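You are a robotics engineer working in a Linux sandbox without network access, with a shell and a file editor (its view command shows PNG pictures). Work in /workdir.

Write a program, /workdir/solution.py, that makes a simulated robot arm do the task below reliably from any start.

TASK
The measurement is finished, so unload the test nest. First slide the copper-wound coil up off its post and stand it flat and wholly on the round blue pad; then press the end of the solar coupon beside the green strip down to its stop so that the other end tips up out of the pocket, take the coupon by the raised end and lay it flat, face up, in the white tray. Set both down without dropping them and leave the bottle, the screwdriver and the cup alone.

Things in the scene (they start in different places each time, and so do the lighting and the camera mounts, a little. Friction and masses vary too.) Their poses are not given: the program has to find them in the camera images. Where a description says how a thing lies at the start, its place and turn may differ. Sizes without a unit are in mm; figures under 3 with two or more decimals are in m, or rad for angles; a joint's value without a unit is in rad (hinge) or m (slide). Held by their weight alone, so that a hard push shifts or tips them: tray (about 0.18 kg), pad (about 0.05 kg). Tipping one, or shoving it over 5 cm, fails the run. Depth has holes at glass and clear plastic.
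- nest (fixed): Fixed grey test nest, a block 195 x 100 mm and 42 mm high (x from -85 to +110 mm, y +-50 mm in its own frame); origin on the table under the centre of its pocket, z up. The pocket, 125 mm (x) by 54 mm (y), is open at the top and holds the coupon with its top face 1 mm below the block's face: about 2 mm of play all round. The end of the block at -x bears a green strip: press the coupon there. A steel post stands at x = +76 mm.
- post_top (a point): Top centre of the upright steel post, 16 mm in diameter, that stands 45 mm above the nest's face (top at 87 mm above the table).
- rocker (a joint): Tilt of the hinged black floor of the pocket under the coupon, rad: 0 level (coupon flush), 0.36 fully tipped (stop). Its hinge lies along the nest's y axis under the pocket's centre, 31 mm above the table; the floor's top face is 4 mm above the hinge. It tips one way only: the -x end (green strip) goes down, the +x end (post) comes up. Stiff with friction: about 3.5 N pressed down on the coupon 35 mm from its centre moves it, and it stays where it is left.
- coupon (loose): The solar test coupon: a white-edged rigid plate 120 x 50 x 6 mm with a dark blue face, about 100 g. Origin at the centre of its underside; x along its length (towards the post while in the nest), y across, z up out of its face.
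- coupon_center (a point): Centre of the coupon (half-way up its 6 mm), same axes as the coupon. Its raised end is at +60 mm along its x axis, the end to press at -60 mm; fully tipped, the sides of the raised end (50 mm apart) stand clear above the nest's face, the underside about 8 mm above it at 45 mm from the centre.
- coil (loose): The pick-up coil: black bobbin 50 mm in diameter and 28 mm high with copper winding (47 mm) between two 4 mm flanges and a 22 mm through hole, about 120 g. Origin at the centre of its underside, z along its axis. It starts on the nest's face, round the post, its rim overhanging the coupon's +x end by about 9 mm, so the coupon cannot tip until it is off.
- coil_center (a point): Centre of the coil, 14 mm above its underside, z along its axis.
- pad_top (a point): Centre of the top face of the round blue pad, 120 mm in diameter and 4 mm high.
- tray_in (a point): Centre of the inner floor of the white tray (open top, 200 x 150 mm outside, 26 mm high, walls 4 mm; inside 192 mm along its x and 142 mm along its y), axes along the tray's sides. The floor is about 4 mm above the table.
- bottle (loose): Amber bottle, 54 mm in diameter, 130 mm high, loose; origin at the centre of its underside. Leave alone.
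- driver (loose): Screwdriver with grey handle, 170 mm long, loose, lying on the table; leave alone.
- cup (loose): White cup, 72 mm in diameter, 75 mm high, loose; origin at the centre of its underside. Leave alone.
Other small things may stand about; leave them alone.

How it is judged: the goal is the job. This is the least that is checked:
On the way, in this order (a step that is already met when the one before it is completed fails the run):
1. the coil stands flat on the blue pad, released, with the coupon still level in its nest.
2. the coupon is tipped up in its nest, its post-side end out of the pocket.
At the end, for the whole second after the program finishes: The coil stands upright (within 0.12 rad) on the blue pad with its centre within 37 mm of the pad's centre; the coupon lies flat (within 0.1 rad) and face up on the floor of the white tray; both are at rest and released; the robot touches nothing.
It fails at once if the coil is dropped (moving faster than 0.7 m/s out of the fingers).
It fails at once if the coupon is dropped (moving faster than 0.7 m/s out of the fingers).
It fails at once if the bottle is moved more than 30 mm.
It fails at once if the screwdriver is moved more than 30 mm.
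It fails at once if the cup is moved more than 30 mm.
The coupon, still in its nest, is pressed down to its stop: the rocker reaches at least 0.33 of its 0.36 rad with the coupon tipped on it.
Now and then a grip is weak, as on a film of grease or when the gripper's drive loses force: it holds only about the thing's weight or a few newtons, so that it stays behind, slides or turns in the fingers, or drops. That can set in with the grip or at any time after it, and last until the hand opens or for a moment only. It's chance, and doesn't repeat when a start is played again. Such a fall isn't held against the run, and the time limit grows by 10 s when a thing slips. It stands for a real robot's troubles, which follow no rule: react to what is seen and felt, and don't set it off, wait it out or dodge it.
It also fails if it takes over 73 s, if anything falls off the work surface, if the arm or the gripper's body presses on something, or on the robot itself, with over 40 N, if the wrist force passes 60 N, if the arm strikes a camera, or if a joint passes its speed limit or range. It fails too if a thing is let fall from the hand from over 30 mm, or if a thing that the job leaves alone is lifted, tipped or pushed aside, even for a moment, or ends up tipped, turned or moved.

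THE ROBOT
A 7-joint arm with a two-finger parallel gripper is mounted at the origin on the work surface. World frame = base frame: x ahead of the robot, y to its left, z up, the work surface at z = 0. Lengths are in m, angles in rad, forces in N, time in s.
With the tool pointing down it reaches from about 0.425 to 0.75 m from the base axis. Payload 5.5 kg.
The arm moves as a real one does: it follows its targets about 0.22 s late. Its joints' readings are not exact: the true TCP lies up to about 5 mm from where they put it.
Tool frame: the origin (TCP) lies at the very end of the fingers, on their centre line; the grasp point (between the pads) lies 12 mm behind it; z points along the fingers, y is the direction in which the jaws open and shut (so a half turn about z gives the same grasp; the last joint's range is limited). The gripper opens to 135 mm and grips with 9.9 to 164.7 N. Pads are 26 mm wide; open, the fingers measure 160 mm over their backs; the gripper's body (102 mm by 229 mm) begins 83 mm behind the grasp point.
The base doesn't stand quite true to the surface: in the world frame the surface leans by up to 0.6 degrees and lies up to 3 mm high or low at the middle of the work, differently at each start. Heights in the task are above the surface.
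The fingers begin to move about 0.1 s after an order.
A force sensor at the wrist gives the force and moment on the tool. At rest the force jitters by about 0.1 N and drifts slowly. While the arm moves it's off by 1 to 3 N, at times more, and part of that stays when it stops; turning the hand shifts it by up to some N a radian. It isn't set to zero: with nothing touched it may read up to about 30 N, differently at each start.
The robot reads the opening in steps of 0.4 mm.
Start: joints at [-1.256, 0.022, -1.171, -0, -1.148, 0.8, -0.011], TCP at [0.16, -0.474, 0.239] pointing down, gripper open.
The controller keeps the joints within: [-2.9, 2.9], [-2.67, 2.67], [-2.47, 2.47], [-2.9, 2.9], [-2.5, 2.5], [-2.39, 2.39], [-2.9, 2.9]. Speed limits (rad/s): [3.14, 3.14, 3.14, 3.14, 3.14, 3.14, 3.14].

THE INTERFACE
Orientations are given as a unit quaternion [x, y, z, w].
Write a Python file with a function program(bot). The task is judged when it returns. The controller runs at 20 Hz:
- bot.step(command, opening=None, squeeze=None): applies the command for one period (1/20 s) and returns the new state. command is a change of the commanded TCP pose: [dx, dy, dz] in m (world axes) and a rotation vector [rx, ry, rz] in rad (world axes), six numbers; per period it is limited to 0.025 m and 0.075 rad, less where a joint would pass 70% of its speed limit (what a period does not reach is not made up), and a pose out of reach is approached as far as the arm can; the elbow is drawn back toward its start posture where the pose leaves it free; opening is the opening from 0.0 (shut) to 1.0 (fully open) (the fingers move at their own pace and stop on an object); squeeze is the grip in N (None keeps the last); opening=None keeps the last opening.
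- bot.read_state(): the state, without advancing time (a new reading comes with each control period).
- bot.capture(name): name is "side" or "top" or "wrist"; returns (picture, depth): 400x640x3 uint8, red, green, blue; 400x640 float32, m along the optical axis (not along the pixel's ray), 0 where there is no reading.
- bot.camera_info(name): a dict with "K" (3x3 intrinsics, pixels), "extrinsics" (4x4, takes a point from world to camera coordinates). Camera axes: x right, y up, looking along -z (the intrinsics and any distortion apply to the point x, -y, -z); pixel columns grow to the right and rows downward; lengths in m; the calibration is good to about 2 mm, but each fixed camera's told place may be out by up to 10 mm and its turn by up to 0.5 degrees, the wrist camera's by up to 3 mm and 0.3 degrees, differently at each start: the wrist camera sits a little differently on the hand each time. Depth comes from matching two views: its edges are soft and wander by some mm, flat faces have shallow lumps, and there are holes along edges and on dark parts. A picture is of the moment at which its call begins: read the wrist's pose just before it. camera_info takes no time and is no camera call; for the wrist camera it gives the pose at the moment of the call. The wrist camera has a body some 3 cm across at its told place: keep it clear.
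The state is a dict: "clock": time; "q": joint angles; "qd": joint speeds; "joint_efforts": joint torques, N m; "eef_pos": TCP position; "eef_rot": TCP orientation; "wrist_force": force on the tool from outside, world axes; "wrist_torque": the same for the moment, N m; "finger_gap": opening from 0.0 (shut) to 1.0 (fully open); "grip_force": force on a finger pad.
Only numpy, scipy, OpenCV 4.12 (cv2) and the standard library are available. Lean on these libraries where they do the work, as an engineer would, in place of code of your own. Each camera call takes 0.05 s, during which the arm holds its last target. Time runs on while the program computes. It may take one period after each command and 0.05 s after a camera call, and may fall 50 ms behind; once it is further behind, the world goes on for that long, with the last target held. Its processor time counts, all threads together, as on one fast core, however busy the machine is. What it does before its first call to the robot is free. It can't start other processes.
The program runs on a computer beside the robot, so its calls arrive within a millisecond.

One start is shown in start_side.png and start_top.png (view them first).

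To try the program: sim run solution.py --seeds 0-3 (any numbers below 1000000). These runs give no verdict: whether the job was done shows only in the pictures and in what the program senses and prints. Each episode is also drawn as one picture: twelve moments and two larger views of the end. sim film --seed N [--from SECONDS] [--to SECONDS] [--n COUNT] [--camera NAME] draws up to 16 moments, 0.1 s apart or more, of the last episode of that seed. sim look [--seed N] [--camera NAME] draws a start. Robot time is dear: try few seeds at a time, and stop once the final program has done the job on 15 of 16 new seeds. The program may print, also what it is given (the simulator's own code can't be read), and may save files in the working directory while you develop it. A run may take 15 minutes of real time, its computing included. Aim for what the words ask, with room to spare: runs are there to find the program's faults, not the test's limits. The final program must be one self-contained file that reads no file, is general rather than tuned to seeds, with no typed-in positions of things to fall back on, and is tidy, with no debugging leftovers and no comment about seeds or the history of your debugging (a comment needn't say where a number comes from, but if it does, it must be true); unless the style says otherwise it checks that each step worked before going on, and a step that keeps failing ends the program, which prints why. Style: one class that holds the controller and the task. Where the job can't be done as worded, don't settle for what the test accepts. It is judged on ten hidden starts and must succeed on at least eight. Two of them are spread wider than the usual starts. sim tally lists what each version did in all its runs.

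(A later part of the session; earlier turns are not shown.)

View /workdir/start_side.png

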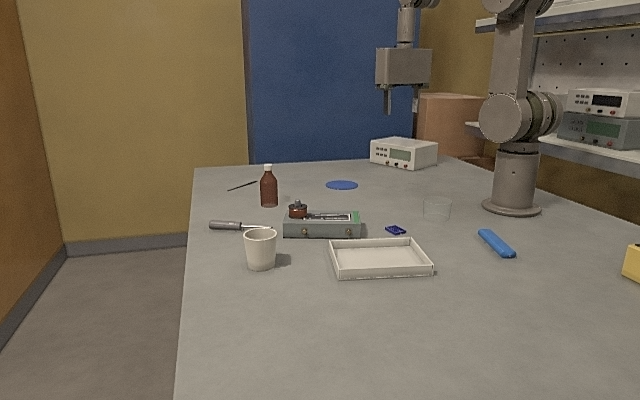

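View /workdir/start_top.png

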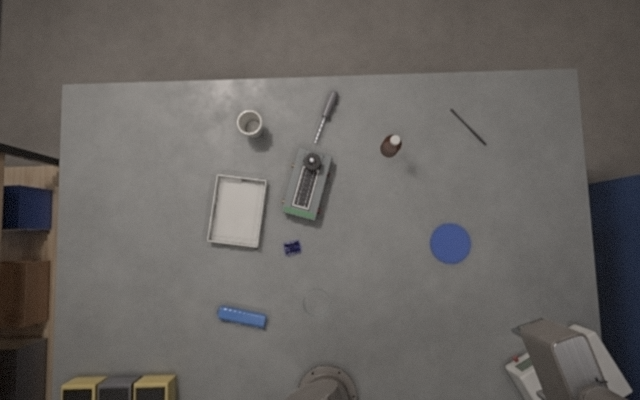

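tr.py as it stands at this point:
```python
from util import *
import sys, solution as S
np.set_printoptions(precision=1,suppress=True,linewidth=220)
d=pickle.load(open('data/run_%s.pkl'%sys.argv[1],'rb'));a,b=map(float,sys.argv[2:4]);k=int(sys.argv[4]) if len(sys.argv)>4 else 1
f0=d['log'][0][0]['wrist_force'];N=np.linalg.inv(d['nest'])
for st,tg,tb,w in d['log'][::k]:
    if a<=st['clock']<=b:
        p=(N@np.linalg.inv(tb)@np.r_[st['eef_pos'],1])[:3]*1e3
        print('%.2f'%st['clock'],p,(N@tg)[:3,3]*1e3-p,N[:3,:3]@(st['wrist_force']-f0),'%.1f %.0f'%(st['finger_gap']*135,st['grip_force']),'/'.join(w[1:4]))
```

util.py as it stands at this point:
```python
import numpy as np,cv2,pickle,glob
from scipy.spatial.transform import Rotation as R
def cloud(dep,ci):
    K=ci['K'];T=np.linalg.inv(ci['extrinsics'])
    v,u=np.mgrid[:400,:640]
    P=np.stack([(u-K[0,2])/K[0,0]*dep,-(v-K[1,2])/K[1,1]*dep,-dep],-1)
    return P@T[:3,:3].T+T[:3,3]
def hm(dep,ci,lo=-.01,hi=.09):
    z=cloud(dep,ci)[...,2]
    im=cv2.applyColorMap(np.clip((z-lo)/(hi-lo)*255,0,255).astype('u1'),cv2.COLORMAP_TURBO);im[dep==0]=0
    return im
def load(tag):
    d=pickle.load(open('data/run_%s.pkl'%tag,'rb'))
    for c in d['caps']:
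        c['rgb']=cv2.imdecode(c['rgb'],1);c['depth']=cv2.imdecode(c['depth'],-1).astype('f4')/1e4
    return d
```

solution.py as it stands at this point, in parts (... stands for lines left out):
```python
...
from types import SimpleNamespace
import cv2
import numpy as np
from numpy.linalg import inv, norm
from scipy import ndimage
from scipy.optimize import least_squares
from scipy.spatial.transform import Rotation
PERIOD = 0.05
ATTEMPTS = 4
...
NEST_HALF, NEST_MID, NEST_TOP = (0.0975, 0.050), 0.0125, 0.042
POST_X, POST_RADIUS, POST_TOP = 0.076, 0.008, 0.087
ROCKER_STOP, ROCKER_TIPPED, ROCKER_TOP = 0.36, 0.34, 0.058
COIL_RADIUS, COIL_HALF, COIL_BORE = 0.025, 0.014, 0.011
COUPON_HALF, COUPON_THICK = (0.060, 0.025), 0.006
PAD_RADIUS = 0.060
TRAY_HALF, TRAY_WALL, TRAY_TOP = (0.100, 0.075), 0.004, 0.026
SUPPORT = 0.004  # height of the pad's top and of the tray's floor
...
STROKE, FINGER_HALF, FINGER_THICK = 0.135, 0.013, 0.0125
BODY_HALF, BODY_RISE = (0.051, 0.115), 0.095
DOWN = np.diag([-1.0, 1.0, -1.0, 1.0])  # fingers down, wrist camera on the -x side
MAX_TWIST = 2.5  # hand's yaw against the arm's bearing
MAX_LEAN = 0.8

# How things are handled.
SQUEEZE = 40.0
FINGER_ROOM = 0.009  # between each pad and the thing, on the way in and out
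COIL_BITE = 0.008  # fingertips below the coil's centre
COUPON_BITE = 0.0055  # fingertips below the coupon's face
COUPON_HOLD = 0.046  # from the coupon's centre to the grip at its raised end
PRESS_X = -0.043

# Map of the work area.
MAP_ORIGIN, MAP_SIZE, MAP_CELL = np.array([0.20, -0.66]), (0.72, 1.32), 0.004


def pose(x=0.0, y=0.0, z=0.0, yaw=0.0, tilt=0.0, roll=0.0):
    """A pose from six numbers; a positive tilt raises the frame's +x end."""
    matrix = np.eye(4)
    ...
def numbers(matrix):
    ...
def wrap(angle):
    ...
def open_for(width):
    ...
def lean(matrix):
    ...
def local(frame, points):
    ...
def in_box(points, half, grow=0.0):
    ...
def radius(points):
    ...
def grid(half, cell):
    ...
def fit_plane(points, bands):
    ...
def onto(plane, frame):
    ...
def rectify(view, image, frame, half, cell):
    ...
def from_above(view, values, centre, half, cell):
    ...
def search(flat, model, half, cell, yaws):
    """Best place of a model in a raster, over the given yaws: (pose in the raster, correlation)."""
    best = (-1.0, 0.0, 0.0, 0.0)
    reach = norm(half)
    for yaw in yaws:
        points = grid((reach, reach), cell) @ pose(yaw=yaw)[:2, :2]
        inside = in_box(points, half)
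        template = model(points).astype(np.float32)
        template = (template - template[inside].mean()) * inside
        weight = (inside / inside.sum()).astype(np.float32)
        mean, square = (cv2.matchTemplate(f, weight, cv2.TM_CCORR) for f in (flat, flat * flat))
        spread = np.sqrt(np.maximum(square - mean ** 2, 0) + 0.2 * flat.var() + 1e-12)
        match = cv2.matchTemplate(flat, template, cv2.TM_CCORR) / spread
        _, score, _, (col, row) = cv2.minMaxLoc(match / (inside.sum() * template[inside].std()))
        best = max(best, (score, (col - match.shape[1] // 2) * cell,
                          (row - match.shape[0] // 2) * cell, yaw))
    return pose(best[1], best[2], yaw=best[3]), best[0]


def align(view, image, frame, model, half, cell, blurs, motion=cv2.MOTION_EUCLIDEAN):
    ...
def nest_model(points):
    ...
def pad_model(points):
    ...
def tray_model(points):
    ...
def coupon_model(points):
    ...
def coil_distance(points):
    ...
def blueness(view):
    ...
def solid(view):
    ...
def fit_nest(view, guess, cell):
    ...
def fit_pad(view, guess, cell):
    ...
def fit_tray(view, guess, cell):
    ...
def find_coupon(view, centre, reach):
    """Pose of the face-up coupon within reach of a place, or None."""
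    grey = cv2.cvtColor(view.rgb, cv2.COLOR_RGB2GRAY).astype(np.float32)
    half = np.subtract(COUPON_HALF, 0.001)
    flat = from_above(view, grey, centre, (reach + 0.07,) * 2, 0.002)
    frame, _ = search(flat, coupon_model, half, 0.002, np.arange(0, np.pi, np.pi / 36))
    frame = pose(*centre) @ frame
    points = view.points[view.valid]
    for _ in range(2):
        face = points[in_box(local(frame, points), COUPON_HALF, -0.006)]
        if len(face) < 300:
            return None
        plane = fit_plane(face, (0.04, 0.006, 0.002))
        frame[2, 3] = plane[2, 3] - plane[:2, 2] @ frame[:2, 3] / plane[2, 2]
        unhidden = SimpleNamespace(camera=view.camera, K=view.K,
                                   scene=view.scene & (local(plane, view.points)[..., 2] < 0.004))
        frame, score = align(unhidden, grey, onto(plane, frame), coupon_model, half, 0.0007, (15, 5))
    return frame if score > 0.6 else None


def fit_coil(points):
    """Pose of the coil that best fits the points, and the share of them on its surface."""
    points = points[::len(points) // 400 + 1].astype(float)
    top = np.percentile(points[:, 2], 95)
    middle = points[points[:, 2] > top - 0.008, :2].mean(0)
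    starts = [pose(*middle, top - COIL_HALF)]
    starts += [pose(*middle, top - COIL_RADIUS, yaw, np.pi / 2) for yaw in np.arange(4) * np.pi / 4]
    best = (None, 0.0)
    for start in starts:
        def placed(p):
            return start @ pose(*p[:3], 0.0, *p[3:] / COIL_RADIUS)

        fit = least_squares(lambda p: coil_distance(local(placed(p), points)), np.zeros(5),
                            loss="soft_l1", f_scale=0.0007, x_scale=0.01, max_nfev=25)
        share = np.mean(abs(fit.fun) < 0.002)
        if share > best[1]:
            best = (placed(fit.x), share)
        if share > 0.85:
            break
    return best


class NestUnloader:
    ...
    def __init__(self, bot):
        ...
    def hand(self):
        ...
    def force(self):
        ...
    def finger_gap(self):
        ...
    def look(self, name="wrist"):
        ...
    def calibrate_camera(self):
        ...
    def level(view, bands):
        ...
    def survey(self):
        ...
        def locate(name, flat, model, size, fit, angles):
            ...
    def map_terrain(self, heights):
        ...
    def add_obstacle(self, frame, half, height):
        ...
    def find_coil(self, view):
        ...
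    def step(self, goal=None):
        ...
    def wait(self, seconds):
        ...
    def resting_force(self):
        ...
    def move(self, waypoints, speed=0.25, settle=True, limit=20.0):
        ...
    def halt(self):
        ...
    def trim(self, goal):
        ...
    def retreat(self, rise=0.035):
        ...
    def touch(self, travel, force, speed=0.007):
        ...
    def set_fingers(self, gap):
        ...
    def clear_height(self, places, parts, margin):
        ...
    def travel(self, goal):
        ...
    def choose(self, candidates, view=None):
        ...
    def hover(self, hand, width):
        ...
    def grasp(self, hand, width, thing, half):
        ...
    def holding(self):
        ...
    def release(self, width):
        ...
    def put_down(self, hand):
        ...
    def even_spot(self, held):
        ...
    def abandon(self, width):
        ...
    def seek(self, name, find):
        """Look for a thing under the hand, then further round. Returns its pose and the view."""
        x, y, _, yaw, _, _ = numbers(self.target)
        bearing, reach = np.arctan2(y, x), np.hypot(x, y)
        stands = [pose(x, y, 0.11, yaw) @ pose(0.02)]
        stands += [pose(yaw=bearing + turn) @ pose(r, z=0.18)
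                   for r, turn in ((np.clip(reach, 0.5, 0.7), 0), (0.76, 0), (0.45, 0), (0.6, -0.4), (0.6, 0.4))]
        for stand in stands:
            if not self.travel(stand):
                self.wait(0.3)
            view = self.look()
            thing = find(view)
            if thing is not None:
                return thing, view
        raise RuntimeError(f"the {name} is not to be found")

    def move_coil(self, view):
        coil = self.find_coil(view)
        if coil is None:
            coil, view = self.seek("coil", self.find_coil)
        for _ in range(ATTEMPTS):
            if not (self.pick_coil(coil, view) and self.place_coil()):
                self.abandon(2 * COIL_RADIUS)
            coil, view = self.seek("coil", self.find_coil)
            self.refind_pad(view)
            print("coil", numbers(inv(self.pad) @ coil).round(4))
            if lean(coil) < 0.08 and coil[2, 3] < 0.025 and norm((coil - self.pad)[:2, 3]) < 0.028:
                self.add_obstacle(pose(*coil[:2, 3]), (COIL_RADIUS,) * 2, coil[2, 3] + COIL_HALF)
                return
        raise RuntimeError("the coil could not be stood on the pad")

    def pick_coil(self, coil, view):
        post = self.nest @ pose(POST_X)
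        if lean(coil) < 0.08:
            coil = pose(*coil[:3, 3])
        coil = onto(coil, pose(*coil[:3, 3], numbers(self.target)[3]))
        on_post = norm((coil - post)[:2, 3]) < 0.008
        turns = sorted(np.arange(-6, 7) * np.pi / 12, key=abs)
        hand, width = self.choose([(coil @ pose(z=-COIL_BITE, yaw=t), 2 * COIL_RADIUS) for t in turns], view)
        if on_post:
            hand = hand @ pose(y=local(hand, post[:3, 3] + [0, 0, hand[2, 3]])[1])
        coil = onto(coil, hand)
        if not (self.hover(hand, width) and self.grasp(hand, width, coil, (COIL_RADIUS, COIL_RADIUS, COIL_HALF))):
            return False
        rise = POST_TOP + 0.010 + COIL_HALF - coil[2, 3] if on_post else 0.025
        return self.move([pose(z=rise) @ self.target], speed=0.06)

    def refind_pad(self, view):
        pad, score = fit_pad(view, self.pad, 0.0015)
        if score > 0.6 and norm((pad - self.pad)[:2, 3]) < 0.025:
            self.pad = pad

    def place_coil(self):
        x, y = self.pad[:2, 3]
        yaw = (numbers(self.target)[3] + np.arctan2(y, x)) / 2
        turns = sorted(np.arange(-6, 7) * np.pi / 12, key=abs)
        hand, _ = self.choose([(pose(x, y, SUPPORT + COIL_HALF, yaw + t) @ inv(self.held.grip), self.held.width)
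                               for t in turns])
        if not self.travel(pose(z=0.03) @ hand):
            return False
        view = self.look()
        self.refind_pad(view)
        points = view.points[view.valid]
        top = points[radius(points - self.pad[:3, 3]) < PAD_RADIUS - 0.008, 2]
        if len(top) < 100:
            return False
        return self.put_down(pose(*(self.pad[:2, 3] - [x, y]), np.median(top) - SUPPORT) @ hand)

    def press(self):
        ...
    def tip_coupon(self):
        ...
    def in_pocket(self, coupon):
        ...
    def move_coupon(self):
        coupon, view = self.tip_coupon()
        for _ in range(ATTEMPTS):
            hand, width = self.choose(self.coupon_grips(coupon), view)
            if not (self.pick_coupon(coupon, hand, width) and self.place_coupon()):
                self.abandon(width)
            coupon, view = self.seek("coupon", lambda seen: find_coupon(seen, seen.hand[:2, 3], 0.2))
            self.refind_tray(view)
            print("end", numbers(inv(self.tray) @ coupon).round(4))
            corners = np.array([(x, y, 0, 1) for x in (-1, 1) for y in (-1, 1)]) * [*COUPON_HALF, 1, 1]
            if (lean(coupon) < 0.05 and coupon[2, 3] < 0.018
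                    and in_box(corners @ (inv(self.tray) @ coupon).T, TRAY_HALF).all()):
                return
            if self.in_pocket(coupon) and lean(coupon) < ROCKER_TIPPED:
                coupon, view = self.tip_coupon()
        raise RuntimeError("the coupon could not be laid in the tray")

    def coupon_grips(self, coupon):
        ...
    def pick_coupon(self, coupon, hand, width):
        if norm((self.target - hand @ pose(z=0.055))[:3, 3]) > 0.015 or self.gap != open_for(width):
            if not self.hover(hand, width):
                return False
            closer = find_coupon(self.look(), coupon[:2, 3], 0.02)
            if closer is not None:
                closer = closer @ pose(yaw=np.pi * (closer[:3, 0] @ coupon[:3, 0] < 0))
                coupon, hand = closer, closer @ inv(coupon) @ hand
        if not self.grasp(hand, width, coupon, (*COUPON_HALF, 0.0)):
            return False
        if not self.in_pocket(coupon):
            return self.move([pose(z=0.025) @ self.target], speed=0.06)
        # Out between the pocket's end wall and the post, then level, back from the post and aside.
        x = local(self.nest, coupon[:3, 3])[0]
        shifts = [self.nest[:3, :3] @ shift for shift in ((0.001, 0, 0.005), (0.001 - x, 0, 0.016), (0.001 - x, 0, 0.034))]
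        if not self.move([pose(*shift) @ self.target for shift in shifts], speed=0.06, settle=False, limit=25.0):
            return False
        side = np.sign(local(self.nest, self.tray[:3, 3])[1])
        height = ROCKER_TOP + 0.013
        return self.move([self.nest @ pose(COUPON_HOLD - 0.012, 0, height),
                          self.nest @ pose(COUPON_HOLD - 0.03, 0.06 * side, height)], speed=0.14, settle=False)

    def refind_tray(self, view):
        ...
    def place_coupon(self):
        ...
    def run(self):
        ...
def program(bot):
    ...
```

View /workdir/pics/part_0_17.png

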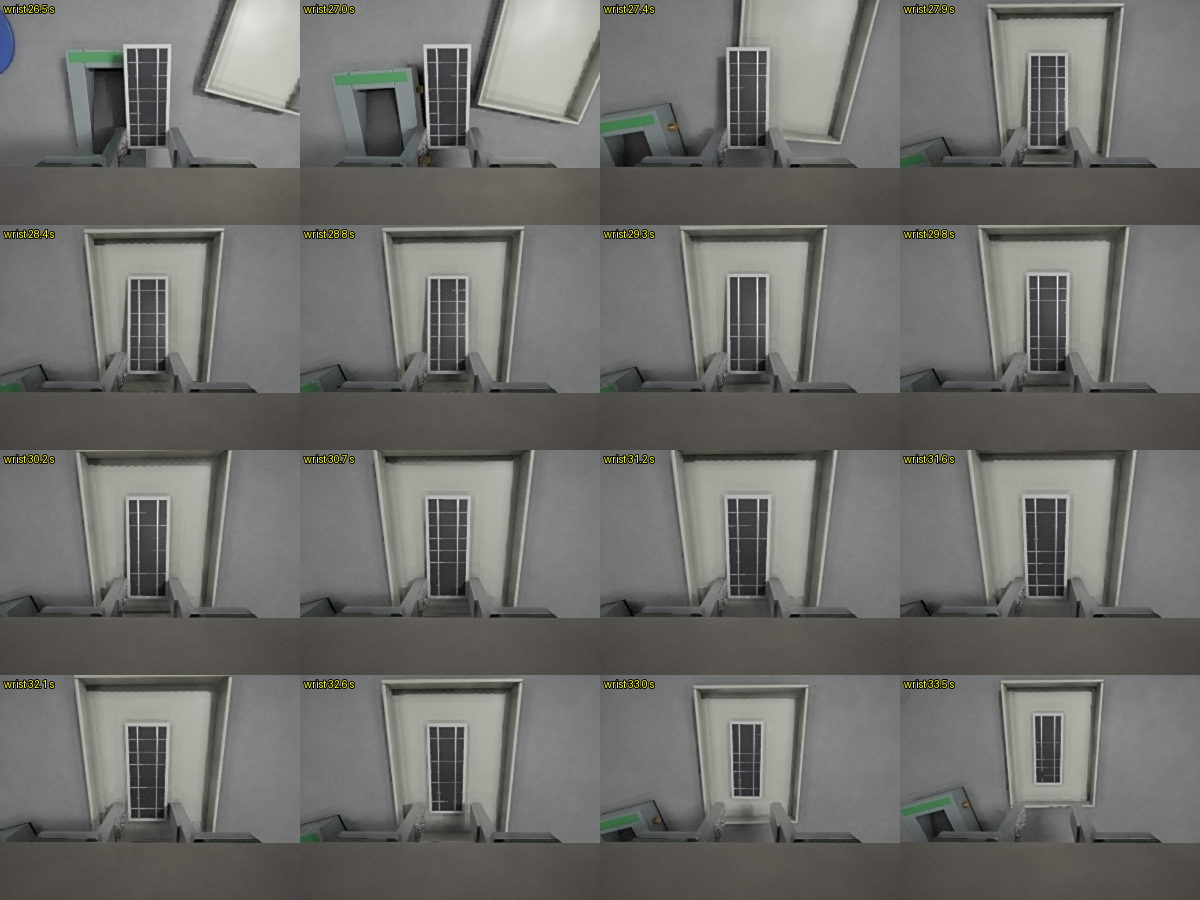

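```bash
cd /workdir; . ./mk.sh; sed -i 's/>0.05\*(1+share\/0.15))/>(0.03 if what=="coupon" else 0.05)*(1+share\/0.15))/' inject.txt
F(){ grep -v -e '^    tray' -e '^    press' -e printed -e drawn; }
mk coupon "['drop','drop','blip']" "(-0.06,0.2)"; sim run dev.py --seeds 18-22 | F | grep -v '^    coil'; mk coil "['drop','drop','blip']" "(-0.04,0.4)"; sim run dev.py --seeds 23-27 | F | grep -v '^    coupon'
```

```text
seed 18: ran (43.75 s, 0.95 s of it while the program computed)
  peaks (forces smoothed over 0.04 s; joint_speed as a share of its limit): {'wrist_N': 16.65, 'joint_speed': 0.24}
    INJECT plan ('coupon', np.str_('drop'), 0.1716286552655965)
    coupon [-6.8000e-03 -3.0000e-04  3.9100e-02 -3.1412e+00 -3.6180e-01  2.8000e-03]
    INJECT at 27.27 [-53.  66.  74.]
    27.5 s: slip or bump; letting go and looking again
    end [-0.1616  0.1909  0.0059 -0.4674 -0.0019 -0.0026]
    end [-0.0006  0.0004  0.0086 -0.0069 -0.0006  0.0065]
    done after 41.9 s
    log 575_064
seed 19: stopped at 36.70 s: the force at the wrist passed 60 N (36.7 s, 0.94 s of it while the program computed)
  peaks (forces smoothed over 0.04 s; joint_speed as a share of its limit): {'wrist_N': 68.25, 'joint_speed': 0.36}
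    INJECT plan ('coupon', np.str_('drop'), 0.10029873733860545)
    coupon [-6.7000e-03  3.0000e-04  3.9500e-02  3.1367e+00 -3.5990e-01  4.1000e-03]
    INJECT at 25.94 [-24.  39.  78.]
    26.1 s: slip or bump; letting go and looking again
    end [ 1.8000e-01 -3.4430e-01 -5.0000e-04 -3.5556e+00  2.2800e-02  4.0100e-02]
    log 500_053
seed 20: ran (47.85 s, 1.55 s of it while the program computed)
  peaks (forces smoothed over 0.04 s; joint_speed as a share of its limit): {'wrist_N': 20.36, 'joint_speed': 0.37}
    INJECT plan ('coupon', np.str_('blip'), 0.06752377213152413)
    coupon [-7.3000e-03 -9.0000e-04  3.9200e-02 -3.1402e+00 -3.6010e-01  7.3000e-03]
    24.5 s: slip or bump; letting go and looking again
    end [-0.0838  0.299   0.0394  2.7655 -0.3467 -0.006 ]
    INJECT at 33.65 [-22. -43.  78.]
    33.8 s: slip or bump; letting go and looking again
    end [-1.150e-01  3.545e-01  1.000e-04  2.848e+00  1.600e-03  1.390e-02]
    stopped after 46.0 s: there is no room for the hand
    log 448_010
seed 21: ran (50.07 s, 0.92 s of it while the program computed)
  peaks (forces smoothed over 0.04 s; joint_speed as a share of its limit): {'wrist_N': 17.93, 'joint_speed': 0.28}
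    INJECT plan ('coupon', np.str_('drop'), -0.03690872574058132)
    coupon [-7.2000e-03  4.0000e-04  3.9100e-02  3.1399e+00 -3.6070e-01  5.0000e-03]
    INJECT at 25.74 [ 2. -1. 62.]
    25.9 s: slip or bump; letting go and looking again
    end [-6.4000e-03  3.2750e-01  3.9700e-02  2.2075e+00 -3.3990e-01 -1.0000e-03]
    coupon [-7.1000e-03  1.0000e-04  3.9200e-02  3.1377e+00 -3.6140e-01  3.5000e-03]
    end [-0.0004 -0.0009  0.0111  0.0047  0.0025  0.0044]
    done after 48.2 s
    log 494_100
seed 22: ran (42.86 s, 0.86 s of it while the program computed)
  peaks (forces smoothed over 0.04 s; joint_speed as a share of its limit): {'wrist_N': 18.23, 'joint_speed': 0.36}
    INJECT plan ('coupon', np.str_('drop'), -0.0014288992825503347)
    coupon [-0.007  -0.0007  0.0399  0.0077  0.3611 -0.0045]
    INJECT at 24.44 [ 1. -0. 72.]
    24.7 s: slip or bump; letting go and looking again
    end [-0.0899 -0.4669  0.0396  0.175   0.3553 -0.003 ]
    end [-0.      0.      0.0089 -0.0015 -0.0024  0.0009]
    done after 41.0 s
    log 553_136
5 run
seed 23: ran (43.46 s, 0.71 s of it while the program computed)
  peaks (forces smoothed over 0.04 s; joint_speed as a share of its limit): {'wrist_N': 17.7, 'joint_speed': 0.27}
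    INJECT plan ('coil', np.str_('drop'), 0.16163341003816362)
    INJECT at 8.32 [ 41.  39. 109.]
    8.6 s: slip or bump; letting go and looking again
    coil [ 0.059  -0.173   0.0137  0.     -0.0013  0.0029]
    coil [ 0.0004 -0.0013  0.0172  0.     -0.0031  0.0038]
    end [ 0.0007  0.0005  0.0097 -0.0007 -0.0019 -0.0026]
    done after 41.6 s
    log 529_079
seed 24: ran (35.51 s, 0.71 s of it while the program computed)
  peaks (forces smoothed over 0.04 s; joint_speed as a share of its limit): {'wrist_N': 18.67, 'joint_speed': 0.27}
    INJECT plan ('coil', np.str_('blip'), 0.3917832184351142)
    INJECT at 9.06 [-44. 153.  50.]
    coil [-0.0018 -0.0015  0.0161  0.      0.0014  0.0021]
    end [-0.     -0.0004  0.0097  0.0012  0.0055  0.0026]
    done after 33.7 s
    log 589_075
seed 25: ran (42.67 s, 0.67 s of it while the program computed)
  peaks (forces smoothed over 0.04 s; joint_speed as a share of its limit): {'wrist_N': 16.91, 'joint_speed': 0.29}
    INJECT plan ('coil', np.str_('drop'), 0.01122475203369283)
    INJECT at 7.76 [ 73.  -5. 112.]
    8.0 s: slip or bump; letting go and looking again
    coil [ 0.0081  0.0626  0.0176  0.     -0.0209 -0.1359]
    coil [ 0.0013 -0.0004  0.0176  0.     -0.0045 -0.002 ]
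    end [-0.0001 -0.0005  0.01    0.0006 -0.0007 -0.0048]
    done after 40.9 s
    log 602_149
seed 26: ran (42.43 s, 0.68 s of it while the program computed)
  peaks (forces smoothed over 0.04 s; joint_speed as a share of its limit): {'wrist_N': 17.7, 'joint_speed': 0.25}
    INJECT plan ('coil', np.str_('drop'), 0.07687563263461691)
    INJECT at 7.81 [ 67. -12. 115.]
    8.1 s: slip or bump; letting go and looking again
    coil [ 0.0809  0.0977  0.0558  0.     -0.0008 -0.0021]
    coil [ 0.0011  0.0001  0.0176 -0.     -0.005  -0.0029]
    end [ 0.      0.0003  0.0096  0.0026 -0.0005  0.0084]
    done after 40.6 s
    log 517_065
seed 27: ran (43.88 s, 0.78 s of it while the program computed)
  peaks (forces smoothed over 0.04 s; joint_speed as a share of its limit): {'wrist_N': 18.23, 'joint_speed': 0.25}
    INJECT plan ('coil', np.str_('drop'), 0.07038010929217323)
    INJECT at 8.04 [ 60.  43. 109.]
    8.3 s: slip or bump; letting go and looking again
    coil [ 0.1651 -0.3369  0.0128  0.     -0.0091  0.0046]
    coil [0.0004 0.0017 0.0139 0.     0.001  0.0021]
    end [-0.0002  0.0002  0.0114  0.0011 -0.0013 -0.0003]
    done after 42.0 s
    log 552_132
5 run
```

```bash
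cd /workdir; sim film --seed 19 --from 25.8 --to 36.7 --n 16 --camera wrist; sim film --seed 20 --from 33.6 --to 46 --n 16 --camera wrist; python3 tr.py 500_053 34.5 37 2
```

View /workdir/pics/part_0_19.png

View /workdir/pics/part_0_20.png

```text
picture: /workdir/pics/part_1_19.png
picture: /workdir/pics/part_2_20.png
34.67 [-64.   38.3 180.6] [ 1.1  0.6 -2. ] [-0.6 -0.1 -0.3] 54.9 0 move/travel/hover
34.77 [-63.8  38.2 180.5] [ 9.   1.6 -8.8] [-0.6 -0.5 -0.3] 59.3 0 move/travel/hover
34.87 [-63.   38.2 178.5] [ 23.    3.1 -19.1] [-1.8  0.   0.7] 67.1 0 move/travel/hover
34.97 [-55.9  39.7 169.1] [ 37.2   3.7 -27.5] [-1.4 -0.3 -0.2] 67.8 0 move/travel/hover
35.07 [-41.5  42.8 156.8] [ 46.1   3.1 -33.6] [-2.  -0.9  0.5] 67.8 0 move/travel/hover
35.17 [-22.5  44.7 141.6] [ 52.    3.7 -31.9] [-1.4  0.1  0.8] 67.8 0 move/travel/hover
35.27 [  0.9  47.3 126.5] [ 55.6   4.  -24.9] [-4.1  0.4 -1.4] 67.8 0 move/travel/hover
35.37 [ 28.8  50.8 114.4] [ 54.3   3.2 -17.8] [ 0.4 -0.8 -1.7] 67.8 0 move/travel/hover
35.47 [ 54.3  53.3 105.7] [ 47.7   2.6 -20. ] [-0.6 -0.  -0.4] 67.8 0 move/travel/hover
35.57 [78.  55.7 96.8] [ 34.5   1.3 -25.6] [ 0.9 -0.1  0.9] 67.8 0 move/travel/hover
35.67 [95.8 57.4 85.1] [ 18.6  -0.2 -28.2] [ 0.9  0.6 -0.2] 67.8 0 move/travel/hover
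35.77 [105.8  58.3  71.7] [  8.7  -1.  -22.6] [ 1.3  0.3 -0.9] 67.8 0 move/travel/hover
35.87 [108.4  57.7  60.2] [  6.1  -0.5 -11.8] [ 0.   0.1 -0.7] 67.8 0 move/travel/hover
35.97 [109.3  56.8  53.7] [ 5.2  0.4 -5.3] [-0.4  0.2 -0.5] 67.8 0 move/travel/hover
36.07 [111.7  56.9  51. ] [ 2.8  0.3 -2.6] [-0.7  0.5 -0.6] 67.8 0 move/travel/hover
36.17 [113.2  57.   49.9] [ 1.3  0.2 -1.5] [-0.5 -0.1 -0.3] 67.8 0 move/travel/hover
36.39 [114.4  57.   49.1] [-0.   0.  -5.7] [-1.   0.1 -0.1] 67.8 0 move/grasp/pick_coupon
36.49 [115.5  57.2  48.4] [ -1.4  -0.6 -15. ] [-1.1 -0.2 -0.1] 67.8 0 move/grasp/pick_coupon
36.59 [118.3  57.9  45.3] [ -4.5  -1.6 -21.9] [-0.1  0.3  1.4] 67.8 0 move/grasp/pick_coupon
36.69 [118.2  57.6  39.8] [ -4.6  -1.8 -26.3] [-16.4   6.5  93.2] 67.8 47 move/grasp/pick_coupon
```

```text
The path /workdir/pics/part_0_19.png does not exist. Please provide a valid path.
```

```text
The path /workdir/pics/part_0_20.png does not exist. Please provide a valid path.
```

View /workdir/pics/part_1_19.png

View /workdir/pics/part_2_20.png

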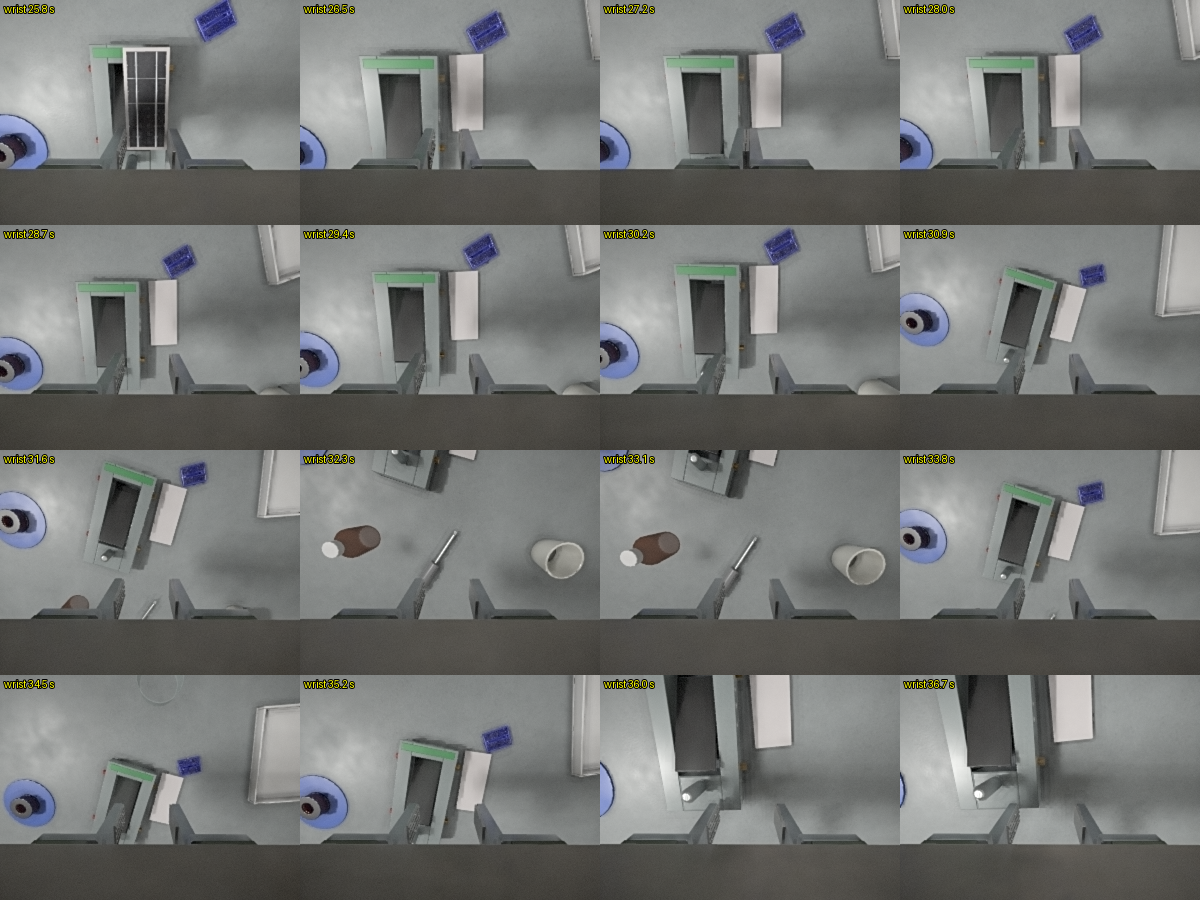

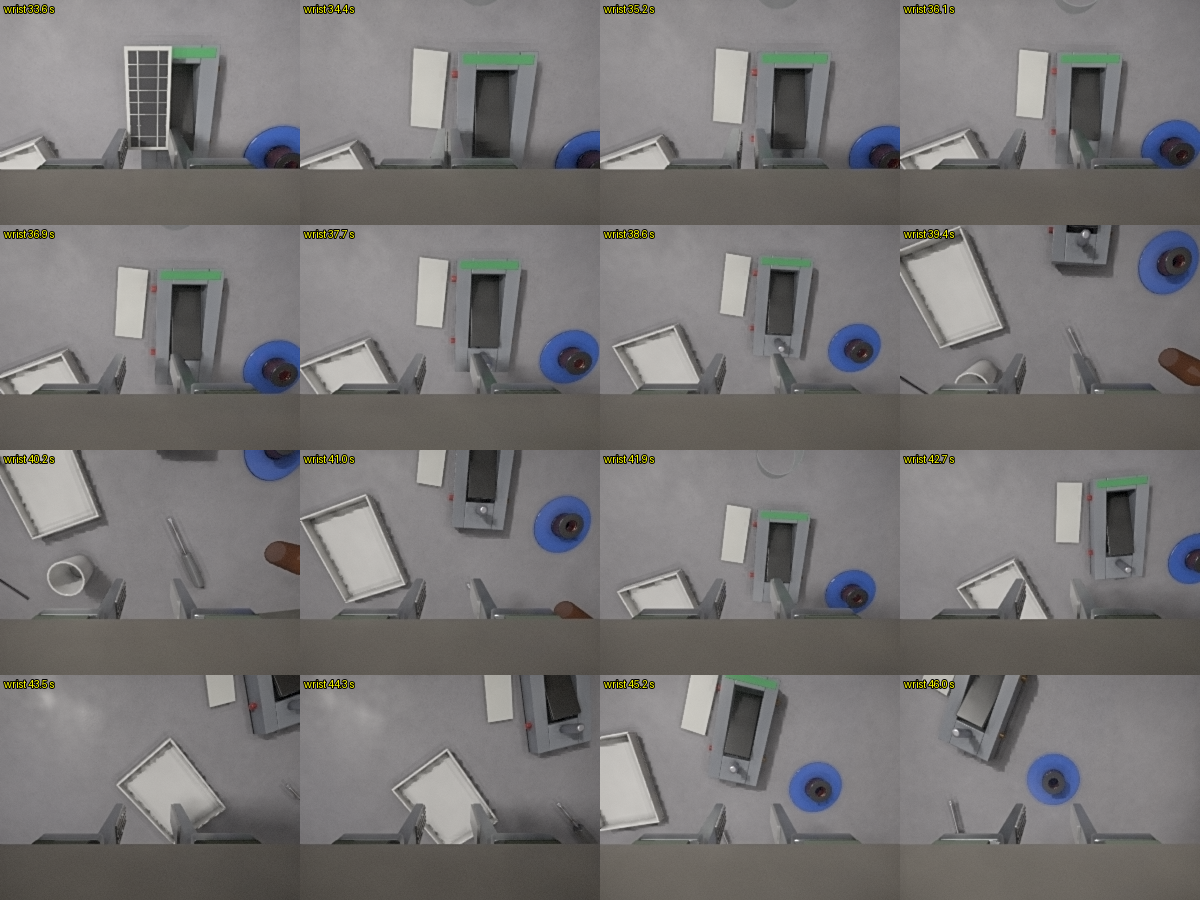

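```bash
cd /workdir; python3 - <<'E'
s=open('solution.py').read()
def rep(a,b):
    global s
    assert s.count(a)>=1,a
    s=s.replace(a,b)
def between(a,b,new):
    global s
    i=s.index(a);j=s.index(b,i);s=s[:i]+new+s[j:]
rep("    return frame if score > 0.6 else None\n","""    on_plane = abs(local(frame, view.points)[..., 2]) < 0.003
    share, seen = rectify(view, on_plane, frame, half, 0.002)
    return frame if score > 0.7 and np.mean(share * seen) > 0.65 else None
""")
rep("    reach = norm(half)\n","    reach = norm(half)\n    flat = np.pad(flat, int(reach / cell / 2), constant_values=np.median(flat))\n")
rep("(reach + 0.07,) * 2","(reach + 0.045,) * 2")
rep("""            best = (placed(fit.x), share)
""","""            coil = placed(fit.x)
            best = (coil @ pose(roll=np.pi * (coil[2, 2] < 0)), share)
""")
between("    def move_coil(","    def refind_pad",'''    def move_coil(self, view):
        coil = self.find_coil(view)
        if coil is None:
            coil, view = self.seek("the coil", self.find_coil)
        for _ in range(ATTEMPTS):
            if lean(coil) > MAX_LEAN:
                raise RuntimeError("the coil has fallen on its side")
            if not (self.pick_coil(coil, view) and self.place_coil()):
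                self.abandon(2 * COIL_RADIUS)
            coil, view = self.seek("the coil", self.find_coil)
            self.refind_pad(view)
            print("coil", numbers(inv(self.pad) @ coil).round(4))
            if lean(coil) < 0.08 and coil[2, 3] < 0.03 and norm((coil - self.pad)[:2, 3]) < 0.028:
                self.add_obstacle(pose(*coil[:2, 3]), (COIL_RADIUS,) * 2, coil[2, 3] + COIL_HALF)
                return
        raise RuntimeError("the coil could not be stood on the pad")

    def coil_grip(self, coil, yaw):
        """The hand's pose for the coil; on the post, the fingers close towards the post's axis."""
        coil = pose(*coil[:3, 3]) if lean(coil) < 0.08 else coil
        hand = onto(coil, pose(*coil[:3, 3], yaw)) @ pose(z=-COIL_BITE)
        post = local(hand, (self.nest @ pose(POST_X, z=hand[2, 3]))[:3, 3])
        return hand @ pose(y=post[1]) if radius(post) < POST_RADIUS else hand

    def pick_coil(self, coil, view):
        yaw = numbers(self.target)[3]
        hand, width = self.choose([(self.coil_grip(coil, yaw + turn), 2 * COIL_RADIUS) for turn in TURNS], view)
        if not self.hover(hand, width):
            return False
        view = self.look()
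        closer = self.find_coil(view)
        if closer is None or norm((closer - coil)[:3, 3]) > 0.015:
            return False
        hand, _ = self.choose([(self.coil_grip(closer, numbers(hand)[3]), width)], view)
        coil = hand @ pose(local(hand, closer[:3, 3])[0], z=COIL_BITE)
        if not self.grasp(hand, width, coil, (COIL_RADIUS, COIL_RADIUS, COIL_HALF)):
            return False
        on_post = radius(local(self.nest @ pose(POST_X), coil[:3, 3])) < POST_RADIUS
        rise = POST_TOP + 0.010 + COIL_HALF - coil[2, 3] if on_post else 0.025
        return self.move([pose(z=rise) @ self.target], speed=0.06)

''')
rep("""        turns = sorted(np.arange(-6, 7) * np.pi / 12, key=abs)
        hand, _ = self.choose([(pose(x, y, SUPPORT + COIL_HALF, yaw + t) @ inv(self.held.grip), self.held.width)
                               for t in turns])
""","""        hand, _ = self.choose([(pose(x, y, SUPPORT + COIL_HALF, yaw + turn) @ inv(self.held.grip), self.held.width)
                               for turn in TURNS])
""")
rep("PRESS_X = -0.043\n","PRESS_X = -0.043\nTURNS = sorted(np.arange(-6, 7) * np.pi / 12, key=abs)  # yaws to try, the smallest first\n")
rep('f"the {name} is not to be found"','f"{name} is not to be found"')
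rep('self.seek("coupon",','self.seek("a face-up coupon",')
rep("coupon[2, 3] < 0.018","coupon[2, 3] < 0.022")
between("        if norm((self.target - hand @ pose(z=0.055))","        if not self.grasp(hand, width, coupon",'''        if not self.hover(hand, width):
            return False
        view = self.look()
        closer = find_coupon(view, coupon[:2, 3], 0.02)
        if closer is None:
            return False
        closer = closer @ pose(yaw=np.pi * (closer[:3, 0] @ coupon[:3, 0] < 0))
        hand, _ = self.choose([(closer @ inv(coupon) @ hand, width)], view)
        coupon = closer
''')
open('solution.py','w').write(s)
E
cat > grab.py <<'E'
import pickle,time
def program(bot):
    d={'s':bot.read_state()}
    for n in ('top','wrist'):
        ci=bot.camera_info(n); d[n]=(*bot.capture(n),ci)
    pickle.dump(d,open('data/top_%d.pkl'%(time.time_ns()),'wb'))
E
sim run grab.py --seeds 100-129 | tail -1
cat > off.py <<'E'
from util import *
import time, solution as S
np.set_printoptions(precision=3,suppress=True,linewidth=200)
class B:
    def __init__(s,d): s.d=d
    def read_state(s): return s.d['s']
    def camera_info(s,n): return s.d[n][2]
    def capture(s,n): return s.d[n][:2]
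al=S.align;res=[]
def align(*a):
    r=al(*a);res.append((a[0],a[4],*r));return r
S.align=align
out=[]
for f in sorted(glob.glob('data/top*')):
    d=pickle.load(open(f,'rb'));u=S.NestUnloader(B(d));res.clear();u.calibrate_camera();g=[]
    u.move=lambda w,**k:g.append(w[0])
    try:u.survey()
    except RuntimeError as e: msg=str(e)
    print(u.mount_shift*1e3,[round(r[3],2) for r in res],S.numbers(g[0])[[0,1,3]] if g else msg,*[r[2][:2,3] for r in res[1:]])
    im=d['top'][0][...,::-1].copy()
    for v,h,fr,sc in res:
        P=np.array([[-1,-1],[1,-1],[1,1],[-1,1]])*h;W=np.c_[P,np.zeros(4),np.ones(4)]@(np.linalg.inv(v.camera)@fr).T
        p=(W[:,:3]*[1,-1,-1])@v.K.T;cv2.polylines(im,[(p[:,:2]/p[:,2:]).round().astype('i4')],True,(0,0,255))
    out.append(im[90:330,130:510])
cv2.imwrite('m.png',np.vstack([np.hstack(out[i*5:i*5+5]) for i in range(6)]))
d=pickle.load(open(sorted(glob.glob('data/start*'))[0],'rb'));P=cloud(*d['side'][1:])[d['side'][1]>0]
for z in np.arange(.1,.9,.1):
    m=(abs(P[:,2]-z)<.05)&(abs(P[:,1])<.4)&(P[:,0]<-.17)&(P[:,0]>-1); print('behind',round(z,1),np.percentile(P[m,0],[50,98]) if m.any() else None)
for f in sorted(glob.glob('data/run*')):
    L=pickle.load(open(f,'rb'))['log'];t0=None;ev=[]
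    for s,_,_,w in L:
        if 'grasp' in w and s['grip_force']>30 and s['finger_gap']>.3:t0=s['clock']
        if 'release' in w or 'abandon' in w:t0=None
        if t0 and s['grip_force']<25:ev.append((round(s['clock']-t0,2),round(s['grip_force'])))
    if ev:print(f,ev[0],len(ev))
E
OMP_NUM_THREADS=1 python3 off.py
```

View /workdir/m.png

```text
30 run
[-1.264 -1.129  0.   ] [0.96, 0.7, 0.99] [0.544 0.118 0.286] [ 0.412 -0.383] [0.559 0.358]
[-1.751  0.169  0.   ] [0.97, 0.72, 0.99] [ 0.506  0.092 -0.335] [0.548 0.304] [ 0.557 -0.218]
[-1.558 -0.499  0.   ] [0.96, 0.72, 0.98] [ 0.561 -0.024 -0.269] [0.42 0.2 ] [ 0.511 -0.367]
[1.213 0.25  0.   ] [0.97, 0.65, 0.98] [ 0.562  0.05  -0.343] [0.516 0.318] [ 0.457 -0.386]
[ 0.326 -0.242  0.   ] [0.96, 0.7, 0.94] [ 0.603 -0.041 -0.371] [ 0.506 -0.249] [0.474 0.346]
[ 0.752 -2.886  0.   ] [0.96, 0.74, 0.99] [ 0.589 -0.027 -0.075] [ 0.613 -0.192] [0.427 0.239]
[-1.425  0.677  0.   ] [0.96, 0.77, 0.99] [ 0.457 -0.053 -0.555] [ 0.465 -0.327] [0.482 0.408]
[-0.05  -0.653  0.   ] [0.97, 0.68, 0.99] [0.478 0.031 0.049] [0.434 0.254] [ 0.466 -0.374]
[ 1.359 -2.984  0.   ] [0.96, 0.78, 0.99] [ 0.436  0.081 -0.2  ] [ 0.537 -0.238] [0.458 0.286]
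[-2.384  0.053  0.   ] [0.96, 0.7, 0.99] [ 0.485 -0.057 -0.156] [ 0.403 -0.304] [0.535 0.177]
[-1.526 -0.323  0.   ] [0.97, 0.69, 0.99] [0.513 0.061 0.465] [0.562 0.333] [ 0.499 -0.173]
[-0.296 -0.686  0.   ] [0.97, 0.74, 0.99] [ 0.597 -0.105  0.253] [ 0.517 -0.284] [0.422 0.341]
[ 3.067 -0.549  0.   ] [0.97, 0.77, 0.99] [ 0.491 -0.112 -0.256] [ 0.45  -0.359] [0.506 0.263]
[-0.844 -0.053  0.   ] [0.95, 0.78, 0.99] [ 0.445 -0.152  0.192] [ 0.444 -0.323] [0.404 0.298]
[ 0.514 -1.683  0.   ] [0.96, 0.77, 0.99] [ 0.616 -0.001 -0.132] [ 0.44 -0.21] [0.607 0.288]
[ 1.576 -0.119  0.   ] [0.96, 0.75, 0.99] [ 0.609 -0.06   0.191] [0.424 0.231] [ 0.505 -0.329]
[0.22 0.94 0.  ] [0.96, 0.7, 0.99] [ 0.602  0.016 -0.589] [0.626 0.308] [ 0.399 -0.341]
[2.913 1.436 0.   ] [0.97, 0.74, 0.98] [0.463 0.091 0.475] [0.478 0.31 ] [ 0.609 -0.257]
[ 1.645 -0.25   0.   ] [0.96, 0.81, 0.99] [ 0.634 -0.121  0.094] [ 0.571 -0.345] [0.378 0.398]
[-3.096 -1.019  0.   ] [0.95, 0.77, 0.98] [ 0.545  0.039 -0.503] [0.446 0.309] [ 0.554 -0.402]
[1.15  1.384 0.   ] [0.96, 0.75, 0.99] [ 0.505 -0.118  0.113] [0.524 0.334] [ 0.608 -0.286]
[-0.881 -0.531  0.   ] [0.95, 0.74, 0.98] [ 0.632  0.079 -0.203] [ 0.422 -0.304] [0.615 0.347]
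[ 1.526 -1.738  0.   ] [0.94, 0.74, 0.99] [0.559 0.056 0.186] [ 0.605 -0.194] [0.462 0.343]
[-0.652 -0.081  0.   ] [0.97, 0.61, 0.99] [ 0.577 -0.139 -0.411] [0.484 0.349] [ 0.517 -0.415]
[-2.195 -0.179  0.   ] [0.95, 0.58, 0.99] [0.668 0.067 0.579] [ 0.521 -0.175] [0.51 0.2 ]
[ 0.487 -1.171  0.   ] [0.96, 0.76, 0.99] [ 0.576 -0.035  0.129] [0.538 0.357] [ 0.557 -0.254]
[-0.33   1.075  0.   ] [0.96, 0.74, 0.99] [0.443 0.116 0.502] [ 0.553 -0.256] [0.411 0.284]
[-0.862  0.943  0.   ] [0.96, 0.71, 0.99] [0.612 0.005 0.44 ] [0.583 0.23 ] [ 0.458 -0.206]
[-0.686  1.146  0.   ] [0.97, 0.72, 0.99] [0.452 0.088 0.386] [ 0.557 -0.287] [0.47  0.359]
[ 2.049 -1.544  0.   ] [0.97, 0.75, 0.99] [ 0.475  0.102 -0.235] [ 0.611 -0.288] [0.587 0.363]
behind 0.1 [-0.447 -0.431]
behind 0.2 [-0.511 -0.498]
behind 0.3 [-0.508 -0.496]
behind 0.4 [-0.805 -0.263]
behind 0.5 [-0.522 -0.331]
behind 0.6 [-0.442 -0.428]
behind 0.7 [-0.476 -0.463]
behind 0.8 None
data/run_448_010.pkl (0.15, 8) 8
data/run_481_082.pkl (0.15, 6) 12
data/run_494_100.pkl (0.9, 0) 1
data/run_500_053.pkl (2.1, 0) 2
data/run_517_065.pkl (2.05, 0) 3
data/run_529_004.pkl (0.3, 11) 27
data/run_529_079.pkl (2.25, 0) 3
data/run_531_020.pkl (2.9, 3) 3
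data/run_542_011.pkl (2.85, 23) 6
data/run_552_132.pkl (2.25, 0) 3
data/run_553_136.pkl (1.2, 0) 3
data/run_560_029.pkl (3.3, 23) 3
data/run_575_064.pkl (2.8, 0) 1
data/run_587_018.pkl (2.9, 0) 3
data/run_589_075.pkl (3.05, 9) 3
data/run_602_149.pkl (0.25, 18) 27
data/run_609_062.pkl (0.15, 9) 12
```

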